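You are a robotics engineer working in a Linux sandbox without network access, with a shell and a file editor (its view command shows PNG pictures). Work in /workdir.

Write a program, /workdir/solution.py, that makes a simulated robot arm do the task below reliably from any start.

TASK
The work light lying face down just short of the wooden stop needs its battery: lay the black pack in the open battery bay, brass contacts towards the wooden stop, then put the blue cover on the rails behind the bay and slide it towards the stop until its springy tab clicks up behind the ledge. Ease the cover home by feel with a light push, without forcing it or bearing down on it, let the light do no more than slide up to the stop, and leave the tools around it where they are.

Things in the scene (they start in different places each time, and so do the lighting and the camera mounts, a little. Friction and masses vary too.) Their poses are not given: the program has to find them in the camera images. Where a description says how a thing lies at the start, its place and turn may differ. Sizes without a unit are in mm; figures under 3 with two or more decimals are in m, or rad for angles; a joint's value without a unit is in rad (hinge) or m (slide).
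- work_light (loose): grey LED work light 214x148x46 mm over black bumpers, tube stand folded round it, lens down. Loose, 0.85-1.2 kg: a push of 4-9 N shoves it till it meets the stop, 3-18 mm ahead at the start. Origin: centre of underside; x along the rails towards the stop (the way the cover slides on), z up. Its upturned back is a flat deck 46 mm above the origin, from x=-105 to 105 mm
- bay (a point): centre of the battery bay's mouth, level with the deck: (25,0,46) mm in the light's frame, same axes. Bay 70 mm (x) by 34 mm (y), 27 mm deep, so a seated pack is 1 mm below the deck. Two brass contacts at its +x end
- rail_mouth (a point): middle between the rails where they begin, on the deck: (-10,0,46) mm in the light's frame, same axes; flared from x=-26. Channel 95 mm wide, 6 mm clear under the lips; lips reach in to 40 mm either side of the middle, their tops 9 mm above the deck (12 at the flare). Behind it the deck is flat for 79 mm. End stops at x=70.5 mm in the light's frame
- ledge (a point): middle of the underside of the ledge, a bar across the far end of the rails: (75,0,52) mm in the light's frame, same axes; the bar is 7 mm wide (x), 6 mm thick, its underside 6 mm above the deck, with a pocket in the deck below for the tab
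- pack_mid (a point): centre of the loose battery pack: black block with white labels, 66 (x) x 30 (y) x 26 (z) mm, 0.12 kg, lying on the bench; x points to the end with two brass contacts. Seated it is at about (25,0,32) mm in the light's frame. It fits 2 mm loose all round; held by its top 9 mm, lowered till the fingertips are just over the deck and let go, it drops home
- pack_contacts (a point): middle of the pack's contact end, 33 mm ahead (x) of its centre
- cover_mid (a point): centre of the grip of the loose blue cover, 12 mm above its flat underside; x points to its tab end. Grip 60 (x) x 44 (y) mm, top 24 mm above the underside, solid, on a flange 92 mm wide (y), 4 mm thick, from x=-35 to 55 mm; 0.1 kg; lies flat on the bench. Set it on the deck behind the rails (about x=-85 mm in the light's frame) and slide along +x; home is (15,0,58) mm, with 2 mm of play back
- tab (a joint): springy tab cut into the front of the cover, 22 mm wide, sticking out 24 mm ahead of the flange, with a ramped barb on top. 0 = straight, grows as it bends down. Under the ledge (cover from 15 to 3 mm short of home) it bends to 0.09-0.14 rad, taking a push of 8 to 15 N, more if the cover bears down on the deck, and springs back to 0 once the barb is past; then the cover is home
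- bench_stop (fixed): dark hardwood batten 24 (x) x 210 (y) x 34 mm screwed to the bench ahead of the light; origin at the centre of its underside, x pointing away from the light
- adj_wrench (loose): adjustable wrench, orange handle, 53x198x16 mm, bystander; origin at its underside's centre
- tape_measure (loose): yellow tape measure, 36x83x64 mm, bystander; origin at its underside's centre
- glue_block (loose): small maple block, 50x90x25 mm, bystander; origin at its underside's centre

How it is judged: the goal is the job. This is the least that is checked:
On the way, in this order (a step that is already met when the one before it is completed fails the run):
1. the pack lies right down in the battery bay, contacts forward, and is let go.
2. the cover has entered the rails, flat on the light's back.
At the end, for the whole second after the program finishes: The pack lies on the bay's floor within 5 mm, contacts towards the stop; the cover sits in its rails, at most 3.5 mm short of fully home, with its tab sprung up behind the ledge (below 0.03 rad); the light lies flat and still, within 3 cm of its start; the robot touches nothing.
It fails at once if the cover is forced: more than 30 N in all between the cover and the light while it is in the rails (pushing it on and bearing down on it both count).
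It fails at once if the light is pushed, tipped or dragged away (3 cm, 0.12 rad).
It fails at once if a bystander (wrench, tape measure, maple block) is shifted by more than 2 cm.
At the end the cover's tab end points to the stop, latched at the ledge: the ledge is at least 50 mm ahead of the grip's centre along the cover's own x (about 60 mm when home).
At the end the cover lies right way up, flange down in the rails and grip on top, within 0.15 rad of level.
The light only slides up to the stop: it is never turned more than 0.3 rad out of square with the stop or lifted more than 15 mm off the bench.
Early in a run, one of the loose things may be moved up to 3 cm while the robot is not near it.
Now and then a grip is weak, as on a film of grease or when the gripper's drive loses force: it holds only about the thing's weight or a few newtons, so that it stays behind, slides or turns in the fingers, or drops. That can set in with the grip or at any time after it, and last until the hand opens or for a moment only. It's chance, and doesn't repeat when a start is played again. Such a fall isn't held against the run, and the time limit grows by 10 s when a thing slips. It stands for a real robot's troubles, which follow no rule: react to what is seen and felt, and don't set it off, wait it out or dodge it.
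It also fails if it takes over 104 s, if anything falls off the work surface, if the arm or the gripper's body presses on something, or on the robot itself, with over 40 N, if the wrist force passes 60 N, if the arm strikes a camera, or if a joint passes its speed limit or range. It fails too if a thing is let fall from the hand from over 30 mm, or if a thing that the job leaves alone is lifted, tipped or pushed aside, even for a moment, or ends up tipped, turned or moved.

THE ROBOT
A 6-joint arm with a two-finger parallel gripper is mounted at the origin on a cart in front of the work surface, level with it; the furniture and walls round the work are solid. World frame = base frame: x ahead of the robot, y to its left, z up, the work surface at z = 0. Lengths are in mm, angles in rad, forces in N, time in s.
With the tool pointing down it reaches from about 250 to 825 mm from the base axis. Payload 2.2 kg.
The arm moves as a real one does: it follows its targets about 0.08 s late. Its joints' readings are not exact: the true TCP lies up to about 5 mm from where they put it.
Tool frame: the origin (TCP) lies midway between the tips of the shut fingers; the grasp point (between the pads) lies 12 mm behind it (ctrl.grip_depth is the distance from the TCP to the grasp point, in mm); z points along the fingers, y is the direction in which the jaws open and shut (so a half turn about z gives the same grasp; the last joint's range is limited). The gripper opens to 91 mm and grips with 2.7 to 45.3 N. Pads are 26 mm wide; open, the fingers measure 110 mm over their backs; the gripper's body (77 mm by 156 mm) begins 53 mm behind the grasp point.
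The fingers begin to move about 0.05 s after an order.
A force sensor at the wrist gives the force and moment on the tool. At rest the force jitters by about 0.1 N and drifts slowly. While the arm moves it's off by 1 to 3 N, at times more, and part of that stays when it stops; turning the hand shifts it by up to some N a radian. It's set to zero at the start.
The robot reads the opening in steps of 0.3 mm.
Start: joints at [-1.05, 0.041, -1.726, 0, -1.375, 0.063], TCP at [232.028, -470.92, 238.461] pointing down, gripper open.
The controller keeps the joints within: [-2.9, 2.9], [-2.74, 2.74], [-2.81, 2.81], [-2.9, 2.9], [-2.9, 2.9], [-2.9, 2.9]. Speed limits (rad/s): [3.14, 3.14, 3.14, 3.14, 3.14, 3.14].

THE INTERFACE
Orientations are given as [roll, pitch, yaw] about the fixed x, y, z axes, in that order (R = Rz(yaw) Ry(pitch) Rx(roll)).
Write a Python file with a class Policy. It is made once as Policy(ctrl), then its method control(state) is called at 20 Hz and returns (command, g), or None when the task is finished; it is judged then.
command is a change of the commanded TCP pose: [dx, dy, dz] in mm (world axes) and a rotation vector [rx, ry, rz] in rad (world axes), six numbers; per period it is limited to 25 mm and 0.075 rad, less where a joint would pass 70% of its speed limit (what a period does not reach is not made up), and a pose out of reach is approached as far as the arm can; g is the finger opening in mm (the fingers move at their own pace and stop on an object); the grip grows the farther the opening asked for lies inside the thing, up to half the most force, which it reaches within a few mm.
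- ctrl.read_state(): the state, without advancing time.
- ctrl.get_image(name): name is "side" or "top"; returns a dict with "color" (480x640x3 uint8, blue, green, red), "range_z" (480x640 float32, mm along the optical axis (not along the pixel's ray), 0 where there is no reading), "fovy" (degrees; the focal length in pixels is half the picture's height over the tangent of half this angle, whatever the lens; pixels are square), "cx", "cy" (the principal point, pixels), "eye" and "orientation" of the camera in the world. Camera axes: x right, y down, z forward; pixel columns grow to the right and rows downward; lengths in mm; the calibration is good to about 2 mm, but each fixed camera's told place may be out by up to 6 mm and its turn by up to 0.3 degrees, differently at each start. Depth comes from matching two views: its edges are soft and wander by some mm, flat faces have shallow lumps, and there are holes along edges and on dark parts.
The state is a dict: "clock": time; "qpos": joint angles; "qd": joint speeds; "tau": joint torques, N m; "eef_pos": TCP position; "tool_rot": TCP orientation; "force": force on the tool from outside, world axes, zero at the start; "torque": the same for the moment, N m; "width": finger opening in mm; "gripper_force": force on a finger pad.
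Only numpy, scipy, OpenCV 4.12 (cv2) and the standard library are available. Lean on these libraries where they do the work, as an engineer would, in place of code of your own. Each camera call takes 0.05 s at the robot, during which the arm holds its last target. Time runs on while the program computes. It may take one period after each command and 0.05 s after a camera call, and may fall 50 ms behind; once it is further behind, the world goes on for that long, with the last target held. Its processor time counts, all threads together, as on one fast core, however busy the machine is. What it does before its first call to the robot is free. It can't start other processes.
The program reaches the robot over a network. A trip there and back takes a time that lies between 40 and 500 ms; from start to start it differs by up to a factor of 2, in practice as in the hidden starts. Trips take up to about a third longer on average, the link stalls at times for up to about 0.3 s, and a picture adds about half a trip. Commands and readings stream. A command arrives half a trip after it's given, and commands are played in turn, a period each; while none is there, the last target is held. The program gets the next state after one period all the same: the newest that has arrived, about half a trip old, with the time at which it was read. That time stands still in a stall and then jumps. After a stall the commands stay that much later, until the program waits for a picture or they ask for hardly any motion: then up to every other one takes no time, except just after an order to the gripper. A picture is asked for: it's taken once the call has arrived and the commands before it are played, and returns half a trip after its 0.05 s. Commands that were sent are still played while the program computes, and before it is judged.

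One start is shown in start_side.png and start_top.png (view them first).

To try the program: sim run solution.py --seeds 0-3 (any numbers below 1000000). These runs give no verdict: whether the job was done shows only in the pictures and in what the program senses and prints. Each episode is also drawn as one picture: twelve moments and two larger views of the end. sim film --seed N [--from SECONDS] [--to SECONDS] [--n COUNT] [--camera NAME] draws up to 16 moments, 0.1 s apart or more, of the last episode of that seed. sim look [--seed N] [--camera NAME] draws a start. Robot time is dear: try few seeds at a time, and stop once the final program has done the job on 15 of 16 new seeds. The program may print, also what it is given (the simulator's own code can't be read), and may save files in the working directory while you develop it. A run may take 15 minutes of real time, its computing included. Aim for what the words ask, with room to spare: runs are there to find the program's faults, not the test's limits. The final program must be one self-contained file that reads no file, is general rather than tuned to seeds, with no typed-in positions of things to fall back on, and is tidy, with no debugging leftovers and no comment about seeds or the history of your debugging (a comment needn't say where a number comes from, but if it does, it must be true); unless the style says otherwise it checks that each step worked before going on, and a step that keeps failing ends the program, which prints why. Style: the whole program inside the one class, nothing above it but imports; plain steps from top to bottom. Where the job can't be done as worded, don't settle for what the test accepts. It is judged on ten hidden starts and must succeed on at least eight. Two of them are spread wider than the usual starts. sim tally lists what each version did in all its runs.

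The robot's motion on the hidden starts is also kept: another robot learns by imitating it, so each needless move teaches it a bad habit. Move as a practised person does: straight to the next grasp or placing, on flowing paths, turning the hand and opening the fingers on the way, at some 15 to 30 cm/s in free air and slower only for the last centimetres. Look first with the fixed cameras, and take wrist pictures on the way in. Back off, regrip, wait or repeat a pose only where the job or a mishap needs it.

View /workdir/start_side.png

View /workdir/start_top.png

```bash
cd /workdir; ls -la; sim --help; sim run --help; sim look --help; sim film --help; nproc; python3 -V
```

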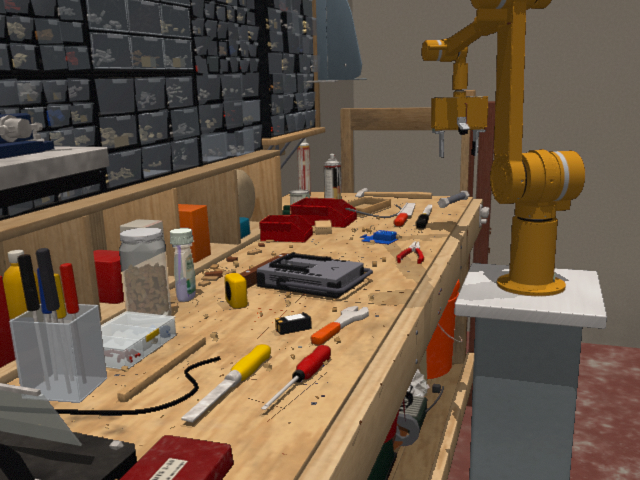

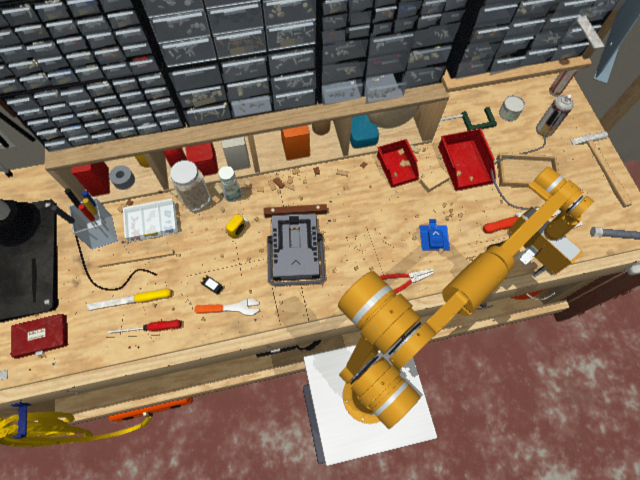

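```text
total 976
drwxr-xr-x  3 agent agent   4096 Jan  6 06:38 .
drwxr-xr-x 23 root  root    4096 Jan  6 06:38 ..
drwxr-xr-x  2 agent agent   4096 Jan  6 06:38 pics
-rw-r--r--  1 agent agent 466673 Jan  1  1970 start_side.png
-rw-r--r--  1 agent agent 519788 Jan  1  1970 start_top.png
usage: sim [-h] {run,look,film,tally} ...

positional arguments:
  {run,look,film,tally}

options:
  -h, --help            show this help message and exit
usage: sim run [-h] [--seeds SEEDS] [--film] program

positional arguments:
  program

options:
  -h, --help     show this help message and exit
  --seeds SEEDS
  --film
usage: sim look [-h] [--seed SEED] [--camera CAMERA]

options:
  -h, --help       show this help message and exit
  --seed SEED
  --camera CAMERA
usage: sim film [-h] [--seed SEED] [--from START] [--to STOP] [--n N]
                [--camera CAMERA]

options:
  -h, --help       show this help message and exit
  --seed SEED
  --from START
  --to STOP
  --n N
  --camera CAMERA
4
Python 3.13.15
```

```bash
cd /workdir; mkdir -p data; cat > grab.py <<'E'
import numpy as np, pickle, time, os
class Policy:
    def __init__(s, ctrl):
        s.c=ctrl
        d={}
        print(ctrl.read_state(), ctrl.grip_depth, [a for a in dir(ctrl) if not a.startswith('_')])
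        for n in ['top','side']:
            d[n]=[ctrl.get_image(n) for i in range(3)]
            print({k:v for k,v in d[n][0].items() if k not in('color','range_z')}, ctrl.read_state()['clock'])
        k=len(os.listdir('/workdir/data'))
        pickle.dump(d,open('/workdir/data/g%d.pkl'%k,'wb')); print(k)
    def control(s,st): return None
E
sim run grab.py --seeds 0-5; ls data pics
```

```text
seed 0: ran (2.46 s)
  peaks (forces smoothed over 0.04 s; joint_speed as a share of its limit): {'wrist_N': 0.02, 'joint_speed': 0.0}
  printed:
    {'clock': 0.0, 'qpos': array([-1.05042025e+00,  4.16147130e-02, -1.72701770e+00,  1.39150536e-04,
           -1.37459038e+00,  6.25471889e-02]), 'qd': array([ 0.00051475, -0.00033889, -0.00119039, -0.00065842, -0.00111716,
           -0.00033454]), 'tau': array([ 1.63699937e-02, -1.97403955e+01,  1.72345068e+01, -4.72844528e-01,
           -3.42269870e-02,  7.98233227e-03]), 'eef_pos': array([ 231.8680672 , -470.57953644,  237.6671346 ]), 'tool_rot': array([-3.14155838e+00,  1.63548063e-03, -1.11299465e+00]), 'force': array([0., 0., 0.]), 'torque': array([-3.17251912e-05, -4.46383576e-04,  2.70022067e-04]), 'gripper_force': 0.0, 'width': 91.35} 11.5 ['MotionError', 'get_image', 'grip_depth', 'read_state']
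    {'fovy': 54.10925033088172, 'cx': 317.4603387562433, 'cy': 236.2578481250936, 'eye': array([ -61.87511075,  201.76754745, 1407.63068593]), 'orientation': array([-2.72304394e+00, -2.60110191e-03, -1.83868901e+00])} 0.5333
    {'fovy': 40.65933476827582, 'cx': 320.611277193836, 'cy': 253.5729585368462, 'eye': array([ -31.51378959, 1502.2100957 ,  478.44988125]), 'orientation': array([-1.83041496,  0.01444212, -2.80505996])} 1.1167
    1
seed 1: ran (2.91 s)
  peaks (forces smoothed over 0.04 s; joint_speed as a share of its limit): {'wrist_N': 0.02, 'joint_speed': 0.0}
  printed:
    {'clock': 0.0, 'qpos': array([-1.05039569e+00,  4.16372180e-02, -1.72705194e+00,  1.14706949e-04,
           -1.37458344e+00,  6.26121429e-02]), 'qd': array([-0.0004227 ,  0.00032195, -0.00099045, -0.00015063,  0.00149148,
            0.00084831]), 'tau': array([ 2.06978944e-02, -1.97665662e+01,  1.72443846e+01, -4.69880656e-01,
           -1.21729679e-02,  1.85845055e-02]), 'eef_pos': array([ 231.86753493, -470.56724246,  237.63902209]), 'tool_rot': array([-3.14158552e+00,  1.68369963e-03, -1.11303028e+00]), 'force': array([0., 0., 0.]), 'torque': array([0.00517384, 0.00344903, 0.00194956]), 'gripper_force': 0.0, 'width': 91.35} 11.5 ['MotionError', 'get_image', 'grip_depth', 'read_state']
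    {'fovy': 54.10925033088172, 'cx': 317.4603387562433, 'cy': 236.2578481250936, 'eye': array([ -62.0988805,  191.0769529, 1403.1469335]), 'orientation': array([-2.74216388,  0.01048703, -1.8927463 ])} 0.7333
    {'fovy': 40.65933476827582, 'cx': 320.611277193836, 'cy': 253.5729585368462, 'eye': array([ -13.93148516, 1507.2016985 ,  501.65244507]), 'orientation': array([-1.84759675,  0.0077543 , -2.81937929])} 1.5417
    3
seed 2: ran (2.36 s)
  peaks (forces smoothed over 0.04 s; joint_speed as a share of its limit): {'wrist_N': 0.02, 'joint_speed': 0.0}
  printed:
    {'clock': 0.0, 'qpos': array([-1.05036264e+00,  4.16380586e-02, -1.72703615e+00,  1.36860549e-04,
           -1.37461016e+00,  6.26318440e-02]), 'qd': array([-0.00059176, -0.00052444,  0.00102925,  0.0003949 ,  0.00083461,
           -0.00133135]), 'tau': array([ 1.64416899e-02, -1.97841585e+01,  1.72337268e+01, -4.73242391e-01,
           -3.24160561e-02, -1.43769767e-02]), 'eef_pos': array([ 231.88782301, -470.55470403,  237.64565885]), 'tool_rot': array([-3.14156461e+00,  1.69680060e-03, -1.11302125e+00]), 'force': array([0., 0., 0.]), 'torque': array([-7.94243060e-05,  7.51645839e-04,  5.66811206e-04]), 'gripper_force': 0.0, 'width': 91.35} 11.5 ['MotionError', 'get_image', 'grip_depth', 'read_state']
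    {'fovy': 54.10925033088172, 'cx': 317.4603387562433, 'cy': 236.2578481250936, 'eye': array([ -75.82695785,  183.55238731, 1432.01590511]), 'orientation': array([-2.73165428,  0.01374293, -1.86522226])} 0.4833
    {'fovy': 40.65933476827582, 'cx': 320.611277193836, 'cy': 253.5729585368462, 'eye': array([  -8.85241356, 1502.14904664,  496.73951894]), 'orientation': array([-1.83925995,  0.02489818, -2.80189745])} 1.0167
    0
seed 3: ran (2.58 s)
  peaks (forces smoothed over 0.04 s; joint_speed as a share of its limit): {'wrist_N': 0.02, 'joint_speed': 0.0}
  printed:
    {'clock': 0.0, 'qpos': array([-1.05038645e+00,  4.16336400e-02, -1.72706068e+00,  1.34069844e-04,
           -1.37455039e+00,  6.25992037e-02]), 'qd': array([-0.00081501,  0.00076031,  0.00031554,  0.00066476, -0.00025462,
           -0.001013  ]), 'tau': array([-2.62245872e-04, -1.98137154e+01,  1.72292306e+01, -4.50851809e-01,
           -2.29982285e-02, -2.86281396e-03]), 'eef_pos': array([ 231.87996306, -470.56772311,  237.63561981]), 'tool_rot': array([-3.14156481e+00,  1.65704674e-03, -1.11301189e+00]), 'force': array([0., 0., 0.]), 'torque': array([-0.00407308,  0.00063796,  0.00310501]), 'gripper_force': 0.0, 'width': 91.35} 11.5 ['MotionError', 'get_image', 'grip_depth', 'read_state']
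    {'fovy': 54.10925033088172, 'cx': 317.4603387562433, 'cy': 236.2578481250936, 'eye': array([ -60.57664753,  183.12626588, 1426.93281001]), 'orientation': array([-2.73925522e+00,  1.30118785e-03, -1.84478186e+00])} 0.5917
    {'fovy': 40.65933476827582, 'cx': 320.611277193836, 'cy': 253.5729585368462, 'eye': array([ -31.89980169, 1499.69231768,  493.43602573]), 'orientation': array([-1.84220602, -0.02747233, -2.78178177])} 1.2333
    2
seed 4: ran (2.38 s)
  peaks (forces smoothed over 0.04 s; joint_speed as a share of its limit): {'wrist_N': 0.02, 'joint_speed': 0.0}
  printed:
    {'clock': 0.0, 'qpos': array([-1.05038990e+00,  4.16382519e-02, -1.72704309e+00,  1.53760376e-04,
           -1.37457832e+00,  6.25975297e-02]), 'qd': array([-3.11307204e-04,  4.03991269e-04, -2.18411706e-04, -6.99326744e-04,
           -6.12504723e-04, -1.20734526e-05]), 'tau': array([ 1.29611386e-02, -1.97996436e+01,  1.72291412e+01, -4.65327922e-01,
           -5.02644832e-02, -1.09220699e-02]), 'eef_pos': array([ 231.88261304, -470.56430384,  237.64130056]), 'tool_rot': array([-3.14154647e+00,  1.67317310e-03, -1.11301750e+00]), 'force': array([0., 0., 0.]), 'torque': array([ 0.00072253, -0.00135138,  0.00632377]), 'gripper_force': 0.0, 'width': 91.35} 11.5 ['MotionError', 'get_image', 'grip_depth', 'read_state']
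    {'fovy': 54.10925033088172, 'cx': 317.4603387562433, 'cy': 236.2578481250936, 'eye': array([ -59.90880676,  189.28367862, 1399.74467278]), 'orientation': array([-2.72104332,  0.0109512 , -1.88375631])} 0.5
    {'fovy': 40.65933476827582, 'cx': 320.611277193836, 'cy': 253.5729585368462, 'eye': array([ -24.9143574 , 1508.47209609,  502.21453415]), 'orientation': array([-1.83589509, -0.02564336, -2.78826095])} 1.0417
    4
seed 5: ran (2.44 s)
  peaks (forces smoothed over 0.04 s; joint_speed as a share of its limit): {'wrist_N': 0.02, 'joint_speed': 0.0}
  printed:
    {'clock': 0.0, 'qpos': array([-1.05038460e+00,  4.16122133e-02, -1.72704947e+00,  9.66211949e-05,
           -1.37457366e+00,  6.25666737e-02]), 'qd': array([ 0.00020522,  0.00151368, -0.00049373, -0.00130417,  0.000431  ,
           -0.00035586]), 'tau': array([ 1.49352433e-02, -1.98362219e+01,  1.72091513e+01, -4.56129244e-01,
           -5.56210291e-02,  9.29079209e-03]), 'eef_pos': array([ 231.8702998 , -470.57111658,  237.65413833]), 'tool_rot': array([ 3.14158449e+00,  1.64539671e-03, -1.11297020e+00]), 'force': array([0., 0., 0.]), 'torque': array([-0.00608594, -0.00214049, -0.00051922]), 'gripper_force': 0.0, 'width': 91.35} 11.5 ['MotionError', 'get_image', 'grip_depth', 'read_state']
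    {'fovy': 54.10925033088172, 'cx': 317.4603387562433, 'cy': 236.2578481250936, 'eye': array([ -85.48968354,  189.46820726, 1429.75287373]), 'orientation': array([-2.71830443,  0.00649263, -1.85880557])} 0.525
    {'fovy': 40.65933476827582, 'cx': 320.611277193836, 'cy': 253.5729585368462, 'eye': array([  -2.97565554, 1497.00770353,  487.53267206]), 'orientation': array([-1.84389277,  0.02179809, -2.81596809])} 1.0917
    5
6 run
data:
g0.pkl
g1.pkl
g2.pkl
g3.pkl
g4.pkl
g5.pkl

pics:
```

```bash
cd /workdir; cat > v.py <<'E'
import numpy as np, pickle, cv2
from scipy.spatial.transform import Rotation as Ro
def load(k): return pickle.load(open(f'data/g{k}.pkl','rb'))
def cloud(im):
    f=240/np.tan(np.radians(im['fovy'])/2); v,u=np.mgrid[:480,:640]; z=im['range_z']
    P=np.dstack([(u-im['cx'])/f*z,(v-im['cy'])/f*z,z])
    return P@Ro.from_euler('xyz',im['orientation']).as_matrix().T+im['eye']
def proj(im,P):
    f=240/np.tan(np.radians(im['fovy'])/2)
    Q=(P-im['eye'])@Ro.from_euler('xyz',im['orientation']).as_matrix()
    return np.stack([Q[...,0]/Q[...,2]*f+im['cx'],Q[...,1]/Q[...,2]*f+im['cy']],-1)
E
cat > a.py <<'E'
from v import *
rows=[]
for k in range(6):
    d=load(k); im=d['top'][0]
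    rows.append(cv2.resize(im['color'][170:340,170:490],None,fx=3,fy=3,interpolation=cv2.INTER_CUBIC))
cv2.imwrite('pics/a.png',np.vstack([np.hstack(rows[i:i+2]) for i in (0,2,4)]))
d=load(1);o=[]
for n,sl in (('top',np.s_[170:340,170:490]),('side',np.s_[200:370,170:490])):
    im=d[n][0];P=cloud(im)
    h=cv2.applyColorMap(np.clip((P[...,2]+10)*3.5,0,255).astype('u1'),cv2.COLORMAP_JET);h[im['range_z']==0]=0
    o.append(np.hstack([cv2.resize(x[sl],None,fx=3,fy=3,interpolation=cv2.INTER_NEAREST) for x in(im['color'],h)]))
    a,b=d[n][0],d[n][1]
    m=(a['range_z']>0)&(b['range_z']>0)
    print(np.std((a['range_z']-b['range_z'])[sl][m[sl]]),np.median(abs(a['range_z']-b['range_z'])[sl][m[sl]]),np.std(a['color'].astype(float)-b['color']))
cv2.imwrite('pics/b.png',np.vstack(o))
E
python3 a.py
```

View /workdir/pics/a.png

View /workdir/pics/b.png

```text
6.384834 3.5836182 1.778150375182832
14.272116 6.5943604 1.6193632188161755
```

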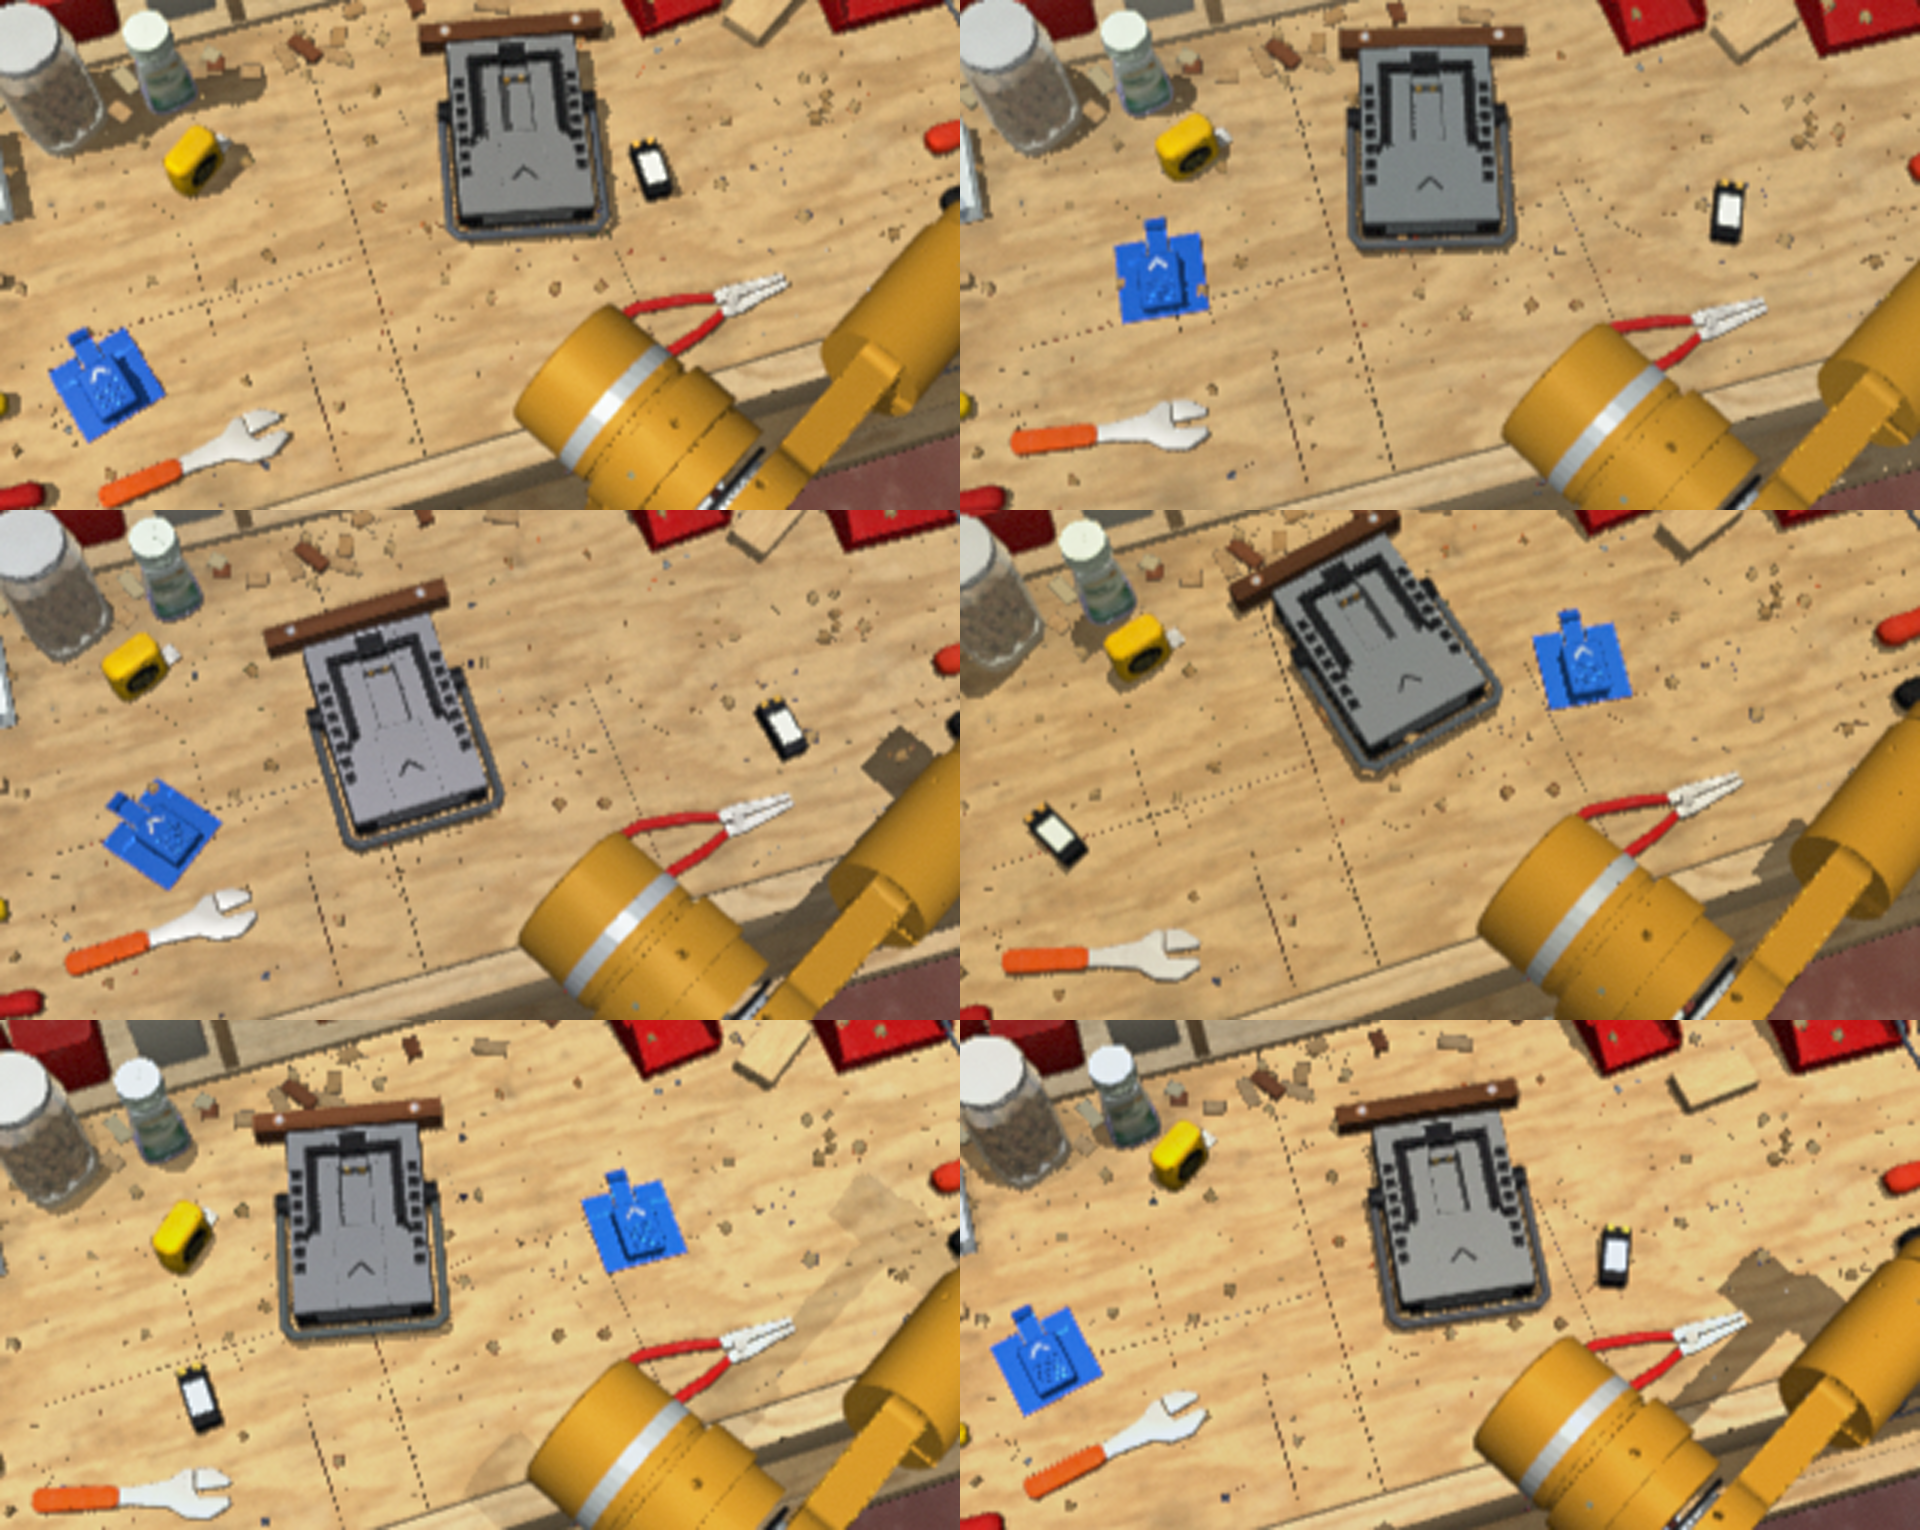

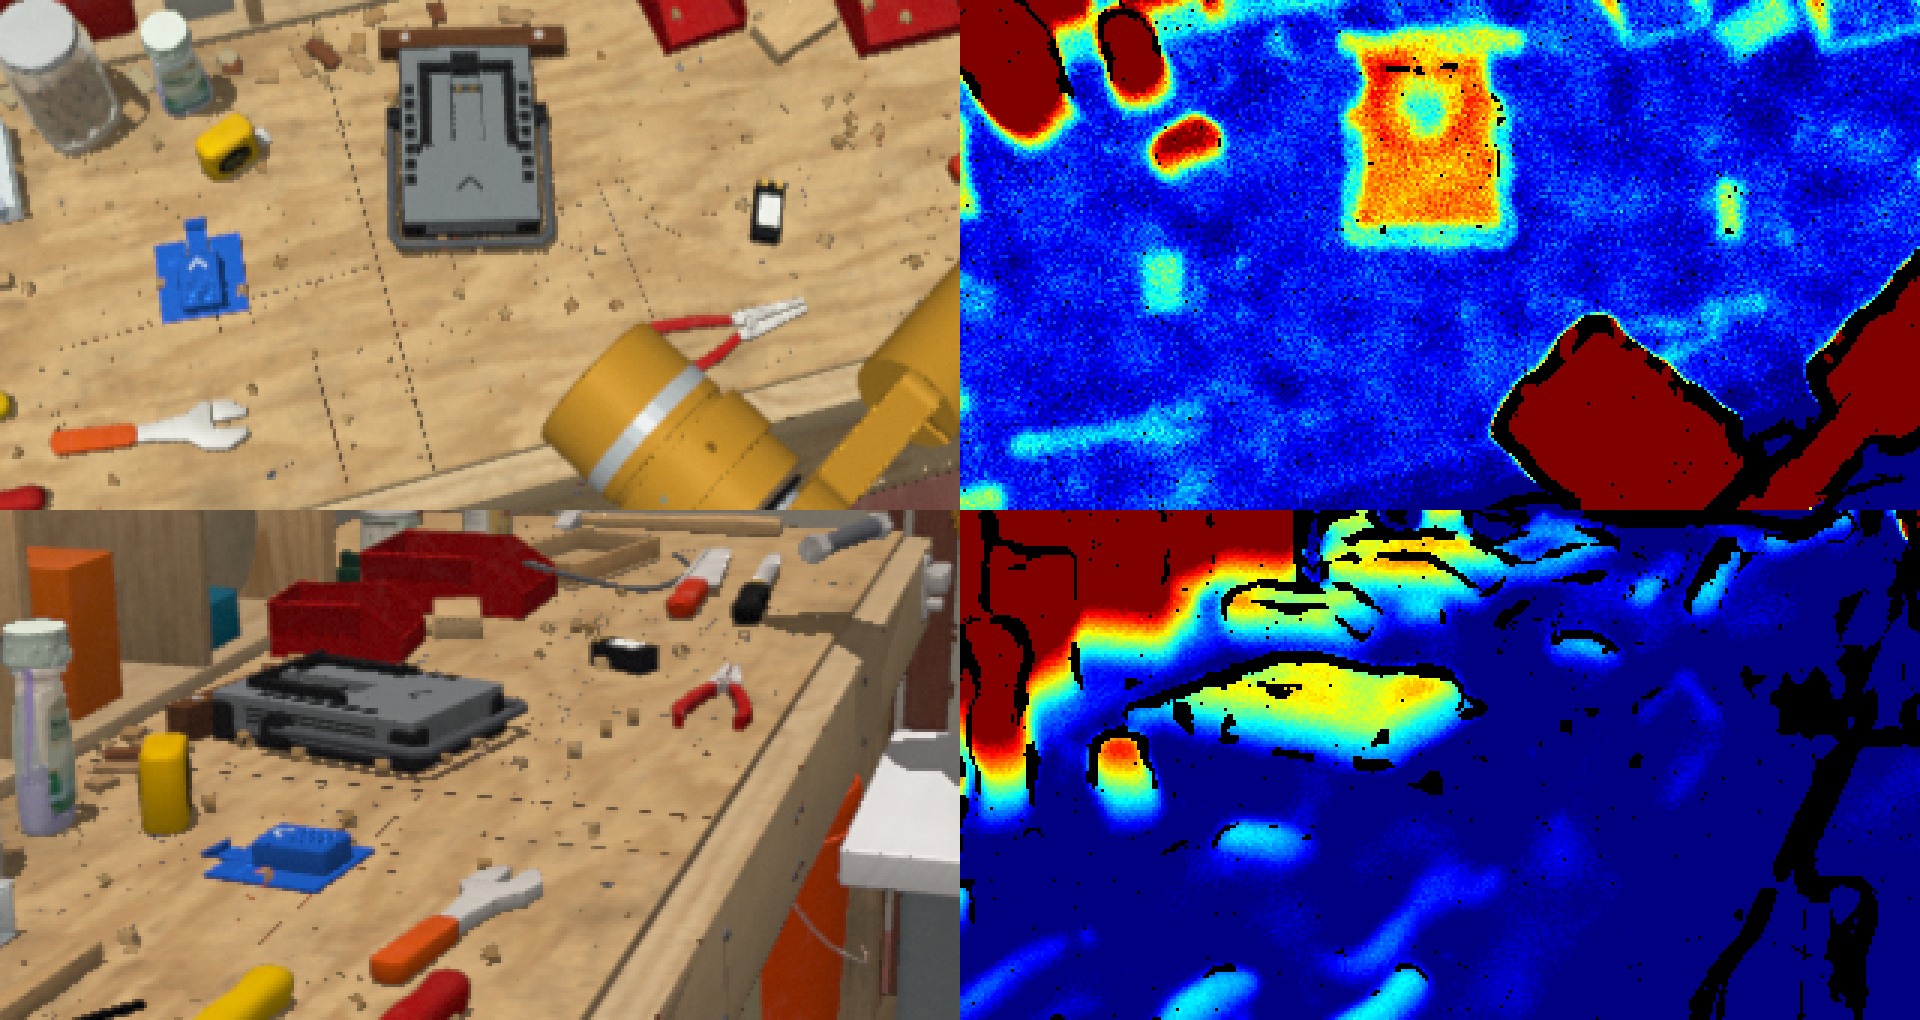

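```bash
cd /workdir; cat > a.py <<'E'
from v import *
for k in range(6):
    d=load(k)
    for n in('top','side'):
      for im in d[n][:2]:
        P=cloud(im); hsv=cv2.cvtColor(im['color'],cv2.COLOR_BGR2HSV)
        m=(im['range_z']>0)&(abs(P[...,2])<25)&(P[...,0]>250)&(P[...,0]<680)&(abs(P[...,1])<650)&(hsv[...,0]>10)&(hsv[...,0]<25)&(hsv[...,2]>120)
        Q=P[m];w=np.ones(len(Q),bool)
        A=np.c_[np.ones(len(Q)),Q[:,0]-450,Q[:,1]]
        for i in range(5):
            c=np.linalg.lstsq(A[w],Q[w,2],rcond=None)[0];r=Q[:,2]-A@c;w=abs(r)<2.5*r[w].std()
        print(k,n,len(Q),c[0].round(2),np.degrees(c[1:]).round(2),r[w].std().round(2))
o=[]
for k in (1,0,2):
  d=load(k);im=d['top'][0];c=np.mean([i['color'] for i in d['top']],0).astype('u1')
  g=np.mgrid[700:200:-.5,450:-350:-.5]; P=np.dstack([g[0],g[1],np.full_like(g[0],46)])
  uv=proj(im,P).astype('f4');o.append(cv2.remap(c,uv[...,0],uv[...,1],cv2.INTER_CUBIC))
cv2.imwrite('pics/a.png',np.vstack([x[60:800] for x in o[:2]]))
E
python3 a.py
```

View /workdir/pics/a.png

```text
0 top 35634 5.6 [0.28 0.1 ] 4.27
0 top 35589 5.87 [0.3  0.13] 4.28
0 side 26035 -7.1 [0.27 0.25] 2.95
0 side 25889 -6.96 [0.11 0.23] 3.21
1 top 38312 -0.35 [-0.05  0.04] 4.12
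1 top 38252 -0.4 [ 0.02 -0.  ] 4.03
1 side 24991 -11.88 [-0.47  0.14] 2.95
1 side 25106 -11.15 [-0.27  0.13] 2.96
2 top 36352 0.5 [-0.16 -0.15] 4.35
2 top 36328 0.51 [-0.33 -0.16] 4.44
2 side 22862 8.57 [-0.04 -0.3 ] 2.64
2 side 22838 8.09 [ 0.24 -0.21] 3.0
3 top 37799 -3.49 [-0.1   0.25] 3.97
3 top 37806 -3.66 [-0.04  0.27] 4.0
3 side 25667 1.64 [-0.01 -0.14] 3.02
3 side 25834 1.6 [ 0.01 -0.11] 3.11
4 top 37914 -2.89 [-0.25  0.03] 4.11
4 top 37921 -2.64 [-0.09  0.03] 4.08
4 side 24909 -5.93 [-0.08  0.2 ] 2.9
4 side 24907 -6.17 [0.03 0.27] 2.72
5 top 35284 -1.52 [0.11 0.04] 4.28
5 top 35300 -1.42 [0.12 0.03] 4.13
5 side 25682 0.12 [0.37 0.15] 3.31
5 side 25369 -0.26 [0.26 0.19] 3.11
```

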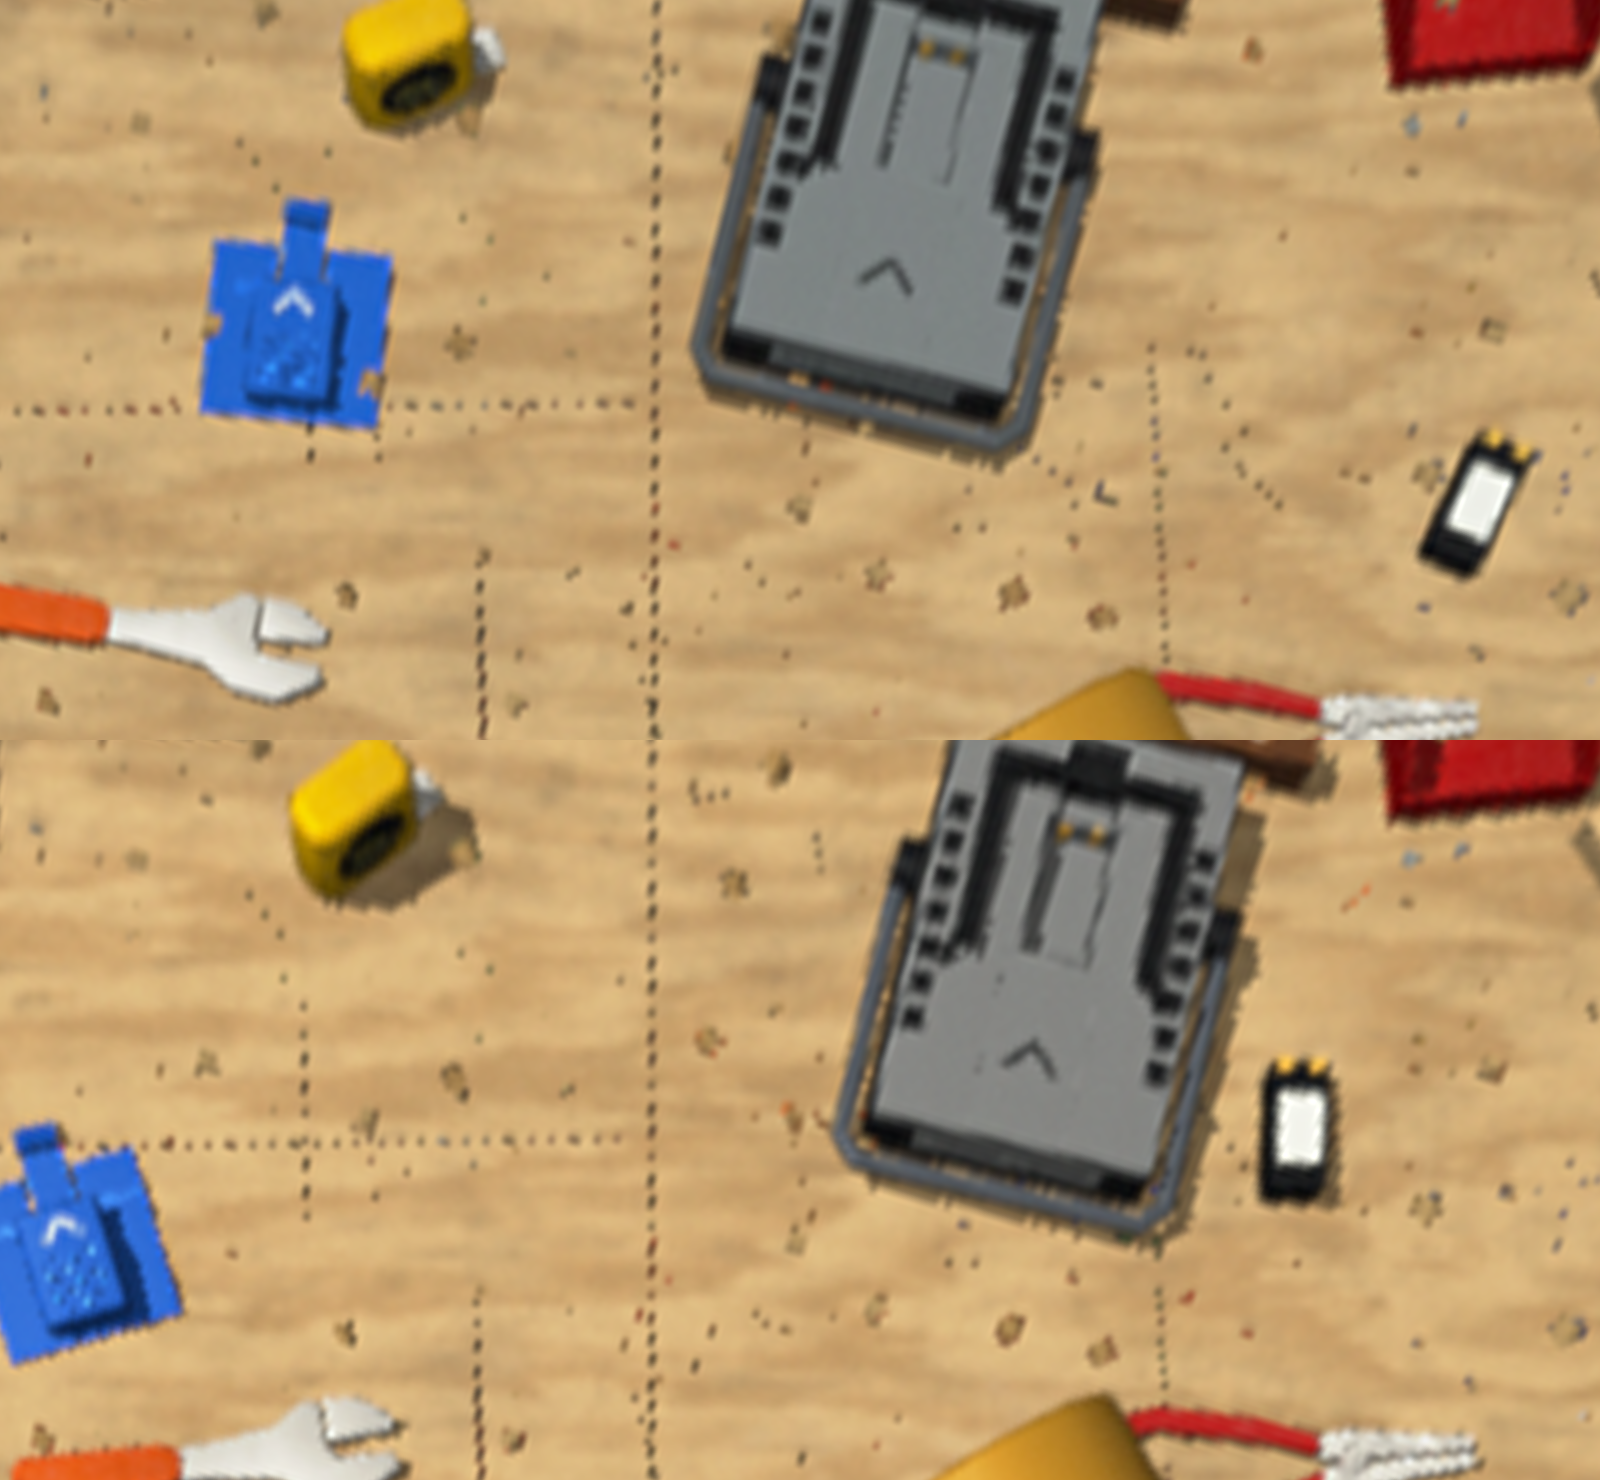

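```bash
cd /workdir; cat >> v.py <<'E'
def level(im):
    im=dict(im);P=cloud(im); hsv=cv2.cvtColor(im['color'],cv2.COLOR_BGR2HSV)
    m=(im['range_z']>0)&(abs(P[...,2])<25)&(P[...,0]>250)&(P[...,0]<680)&(abs(P[...,1])<650)&(hsv[...,0]>10)&(hsv[...,0]<25)&(hsv[...,2]>120)
    im['eye']=im['eye']-[0,0,np.median(P[m][:,2])];return im
def rect(im,pose,z,xr,yr,res=.25,img=None):
    g=np.mgrid[xr[1]:xr[0]:-res,yr[1]:yr[0]:-res];c,s=np.cos(pose[2]),np.sin(pose[2])
    P=np.dstack([pose[0]+c*g[0]-s*g[1],pose[1]+s*g[0]+c*g[1],np.full_like(g[0],z)])
    uv=proj(im,P).astype('f4');return cv2.remap(im['color'] if img is None else img,uv[...,0],uv[...,1],cv2.INTER_CUBIC)
def plane(im,uv,z):
    f=240/np.tan(np.radians(im['fovy'])/2);uv=np.asarray(uv,float)
    d=np.stack([(uv[...,0]-im['cx'])/f,(uv[...,1]-im['cy'])/f,np.ones(uv.shape[:-1])],-1)@Ro.from_euler('xyz',im['orientation']).as_matrix().T
    return im['eye']+d*((z-im['eye'][2])/d[...,2:])
def grid(a,xr,yr,res,step=10):
    a=a.copy()
    for x in range(int(np.ceil(xr[0]/step))*step,xr[1],step):
        r=int(round((xr[1]-x)/res));cv2.line(a,(0,r),(a.shape[1],r),(0,0,255) if x%50==0 else (0,160,0),1);cv2.putText(a,str(x),(0,r),0,.4,(255,255,255))
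    for y in range(int(np.ceil(yr[0]/step))*step,yr[1],step):
        r=int(round((yr[1]-y)/res));cv2.line(a,(r,0),(r,a.shape[0]),(0,0,255) if y%50==0 else (0,160,0),1);cv2.putText(a,str(y),(r,10),0,.4,(255,255,255))
    return a
E
cat > a.py <<'E'
from v import *
from scipy.optimize import least_squares
from scipy import ndimage as N
ims=[level(load(k)['top'][0]) for k in range(6)]
def comp(m,area):
    n,l,st,_=cv2.connectedComponentsWithStats(m.astype('u1'));return [l==i for i in range(1,n) if area[0]<st[i,4]<area[1]]
def rr(im,m,z):
    uv=np.argwhere(m)[:,::-1];p=plane(im,uv,z)[:,:2];(x,y),(w,h),a=cv2.minAreaRect(p.astype('f4'));a=np.radians(a+(90 if h>w else 0));return np.array([x,y,(a+np.pi/2)%np.pi-np.pi/2]),(w,h)
L=[];K=[];C=[]
for im in ims:
    P=cloud(im);c=im['color'].astype(int);ws=(P[...,0]>250)&(P[...,0]<700)&(abs(P[...,1]-50)<420)&(P[...,2]<70)&(P[...,2]>-15)
    g=ws&(np.ptp(c,axis=2)<25)&(c.min(2)>85)&(P[...,2]>15)
    g=cv2.morphologyEx(g.astype('u1'),cv2.MORPH_CLOSE,np.ones((3,3)))
    m=max(comp(g,(800,9000)),key=np.sum);p,s=rr(im,m,46);L.append(p);print(p,s)
    b=ws&(c[...,0]-c[...,2]>60)&(c[...,0]-c[...,1]>40);m=max(comp(b,(300,2000)),key=np.sum)
    q=plane(im,np.argwhere(m)[:,::-1],4)[:,:2];C.append(np.r_[q.mean(0),0])
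    w=ws&(c.min(2)>170)&(np.ptp(c,axis=2)<40)
    for m in comp(w,(40,130)):
        ring=(cv2.dilate(m.astype('u1'),np.ones((5,5)))>0)&~(cv2.dilate(m.astype('u1'),np.ones((3,3)))>0)
        if np.median(c[ring].max(1))<90: p,s=rr(im,m,26);K.append(p);print(' pack',p,s)
def avg(poses,z,xr,yr,feat,xs,ys,search=False):
    def f(i,p):
        a=rect(ims[i],p,z,xs,ys,1,feat(ims[i]['color'].astype('f4')));return (a-a.mean())/a.std()
    T=f(1,poses[1])
    if search:
        for i in range(6):
            poses[i][2]=min(np.arange(-1.5,1.5,.03),key=lambda a:np.sum((f(i,np.r_[poses[i][:2],a])-T)**2))
    for it in range(6):
        for i in range(6):
            poses[i]=poses[i]+least_squares(lambda d:(f(i,poses[i]+(d-10)*[1,1,.01])-T).ravel(),np.zeros(3)+10,diff_step=.03).x*[1,1,.01]-[10,10,.1]
        T=np.mean([f(i,poses[i]) for i in range(6)],0);T=(T+T[:,::-1])/2
    print(np.round(poses,3))
    return np.mean([rect(ims[i],poses[i],z,xr,yr,.25) for i in range(6)],0).astype('u1')
a=avg(L,46,(-140,140),(-100,100),lambda c:c[...,0],(-110,100),(-68,69));a=grid(a,(-140,140),(-100,100),.25)
C[1][2]=-.1
b=avg(C,4,(-70,90),(-70,70),lambda c:c[...,0]-c[...,2],(-60,80),(-60,61),True);b=grid(b,(-70,90),(-70,70),.25)
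c=avg(K,26,(-60,60),(-70,70),lambda c:c[...,0],(-40,40),(-20,21));c=grid(c,(-60,60),(-70,70),.25)
cv2.imwrite('pics/a.png',np.hstack([a,np.vstack([b,c])]))
pickle.dump((L,K,C),open('poses.pkl','wb'))
E
python3 a.py
```

View /workdir/pics/a.png

```text
[ 5.67213257e+02 -8.27556686e+01 -2.22802320e-01] (152.2834014892578, 209.7789764404297)
 pack [ 4.81880249e+02 -2.04422089e+02 -5.39596384e-02] (20.152328491210938, 33.45454025268555)
[ 5.91075562e+02 -1.33066711e+01 -2.31510058e-01] (153.68228149414062, 209.00335693359375)
 pack [ 4.26560516e+02 -2.97311401e+02 -3.64115507e-01] (19.229955673217773, 32.289249420166016)
[5.15185547e+02 7.91688538e+01 3.03684732e-02] (211.5278778076172, 143.2782745361328)
 pack [ 3.96169952e+02 -3.25135803e+02  1.37214249e-01] (33.50776290893555, 21.479198455810547)
[5.68754883e+02 1.49392548e+01 2.21393458e-01] (231.2191162109375, 153.1179656982422)
 pack [479.80587769 403.19235229   0.48970506] (30.81432342529297, 17.027406692504883)
[ 5.43663208e+02  1.03764297e+02 -2.20788571e-01] (171.80007934570312, 236.6874237060547)
 pack [4.21529510e+02 3.11500854e+02 5.86557901e-02] (33.143367767333984, 19.929275512695312)
[ 5.06989075e+02 -3.46902466e+01 -1.58998041e-01] (166.88206481933594, 237.04281616210938)
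 pack [ 4.18561798e+02 -1.88690002e+02 -3.52144864e-01] (19.381330490112305, 29.35005760192871)
[[ 5.67410e+02 -7.99610e+01 -2.24000e-01]
 [ 5.91847e+02 -9.85100e+00 -2.38000e-01]
 [ 5.14131e+02  7.77530e+01  2.90000e-02]
 [ 5.77553e+02  2.08420e+01  2.20000e-01]
 [ 5.55254e+02  1.00980e+02 -2.27000e-01]
 [ 5.18933e+02 -3.61420e+01 -1.29000e-01]]
[[ 4.28433e+02  4.20205e+02  2.98000e-01]
 [ 5.23460e+02  3.04252e+02 -9.50000e-02]
 [ 4.69708e+02  3.46728e+02  6.94000e-01]
 [ 4.94298e+02 -1.84717e+02 -1.39000e-01]
 [ 4.71971e+02 -1.83381e+02 -4.30000e-02]
 [ 4.88507e+02  4.26663e+02  2.46000e-01]]
[[ 4.82267e+02 -2.04648e+02 -3.60000e-02]
 [ 4.26538e+02 -2.97999e+02 -4.48000e-01]
 [ 3.96716e+02 -3.24967e+02  1.65000e-01]
 [ 4.80299e+02  4.02683e+02  4.60000e-01]
 [ 4.21746e+02  3.10460e+02  6.60000e-02]
 [ 4.18435e+02 -1.90077e+02 -4.37000e-01]]
```

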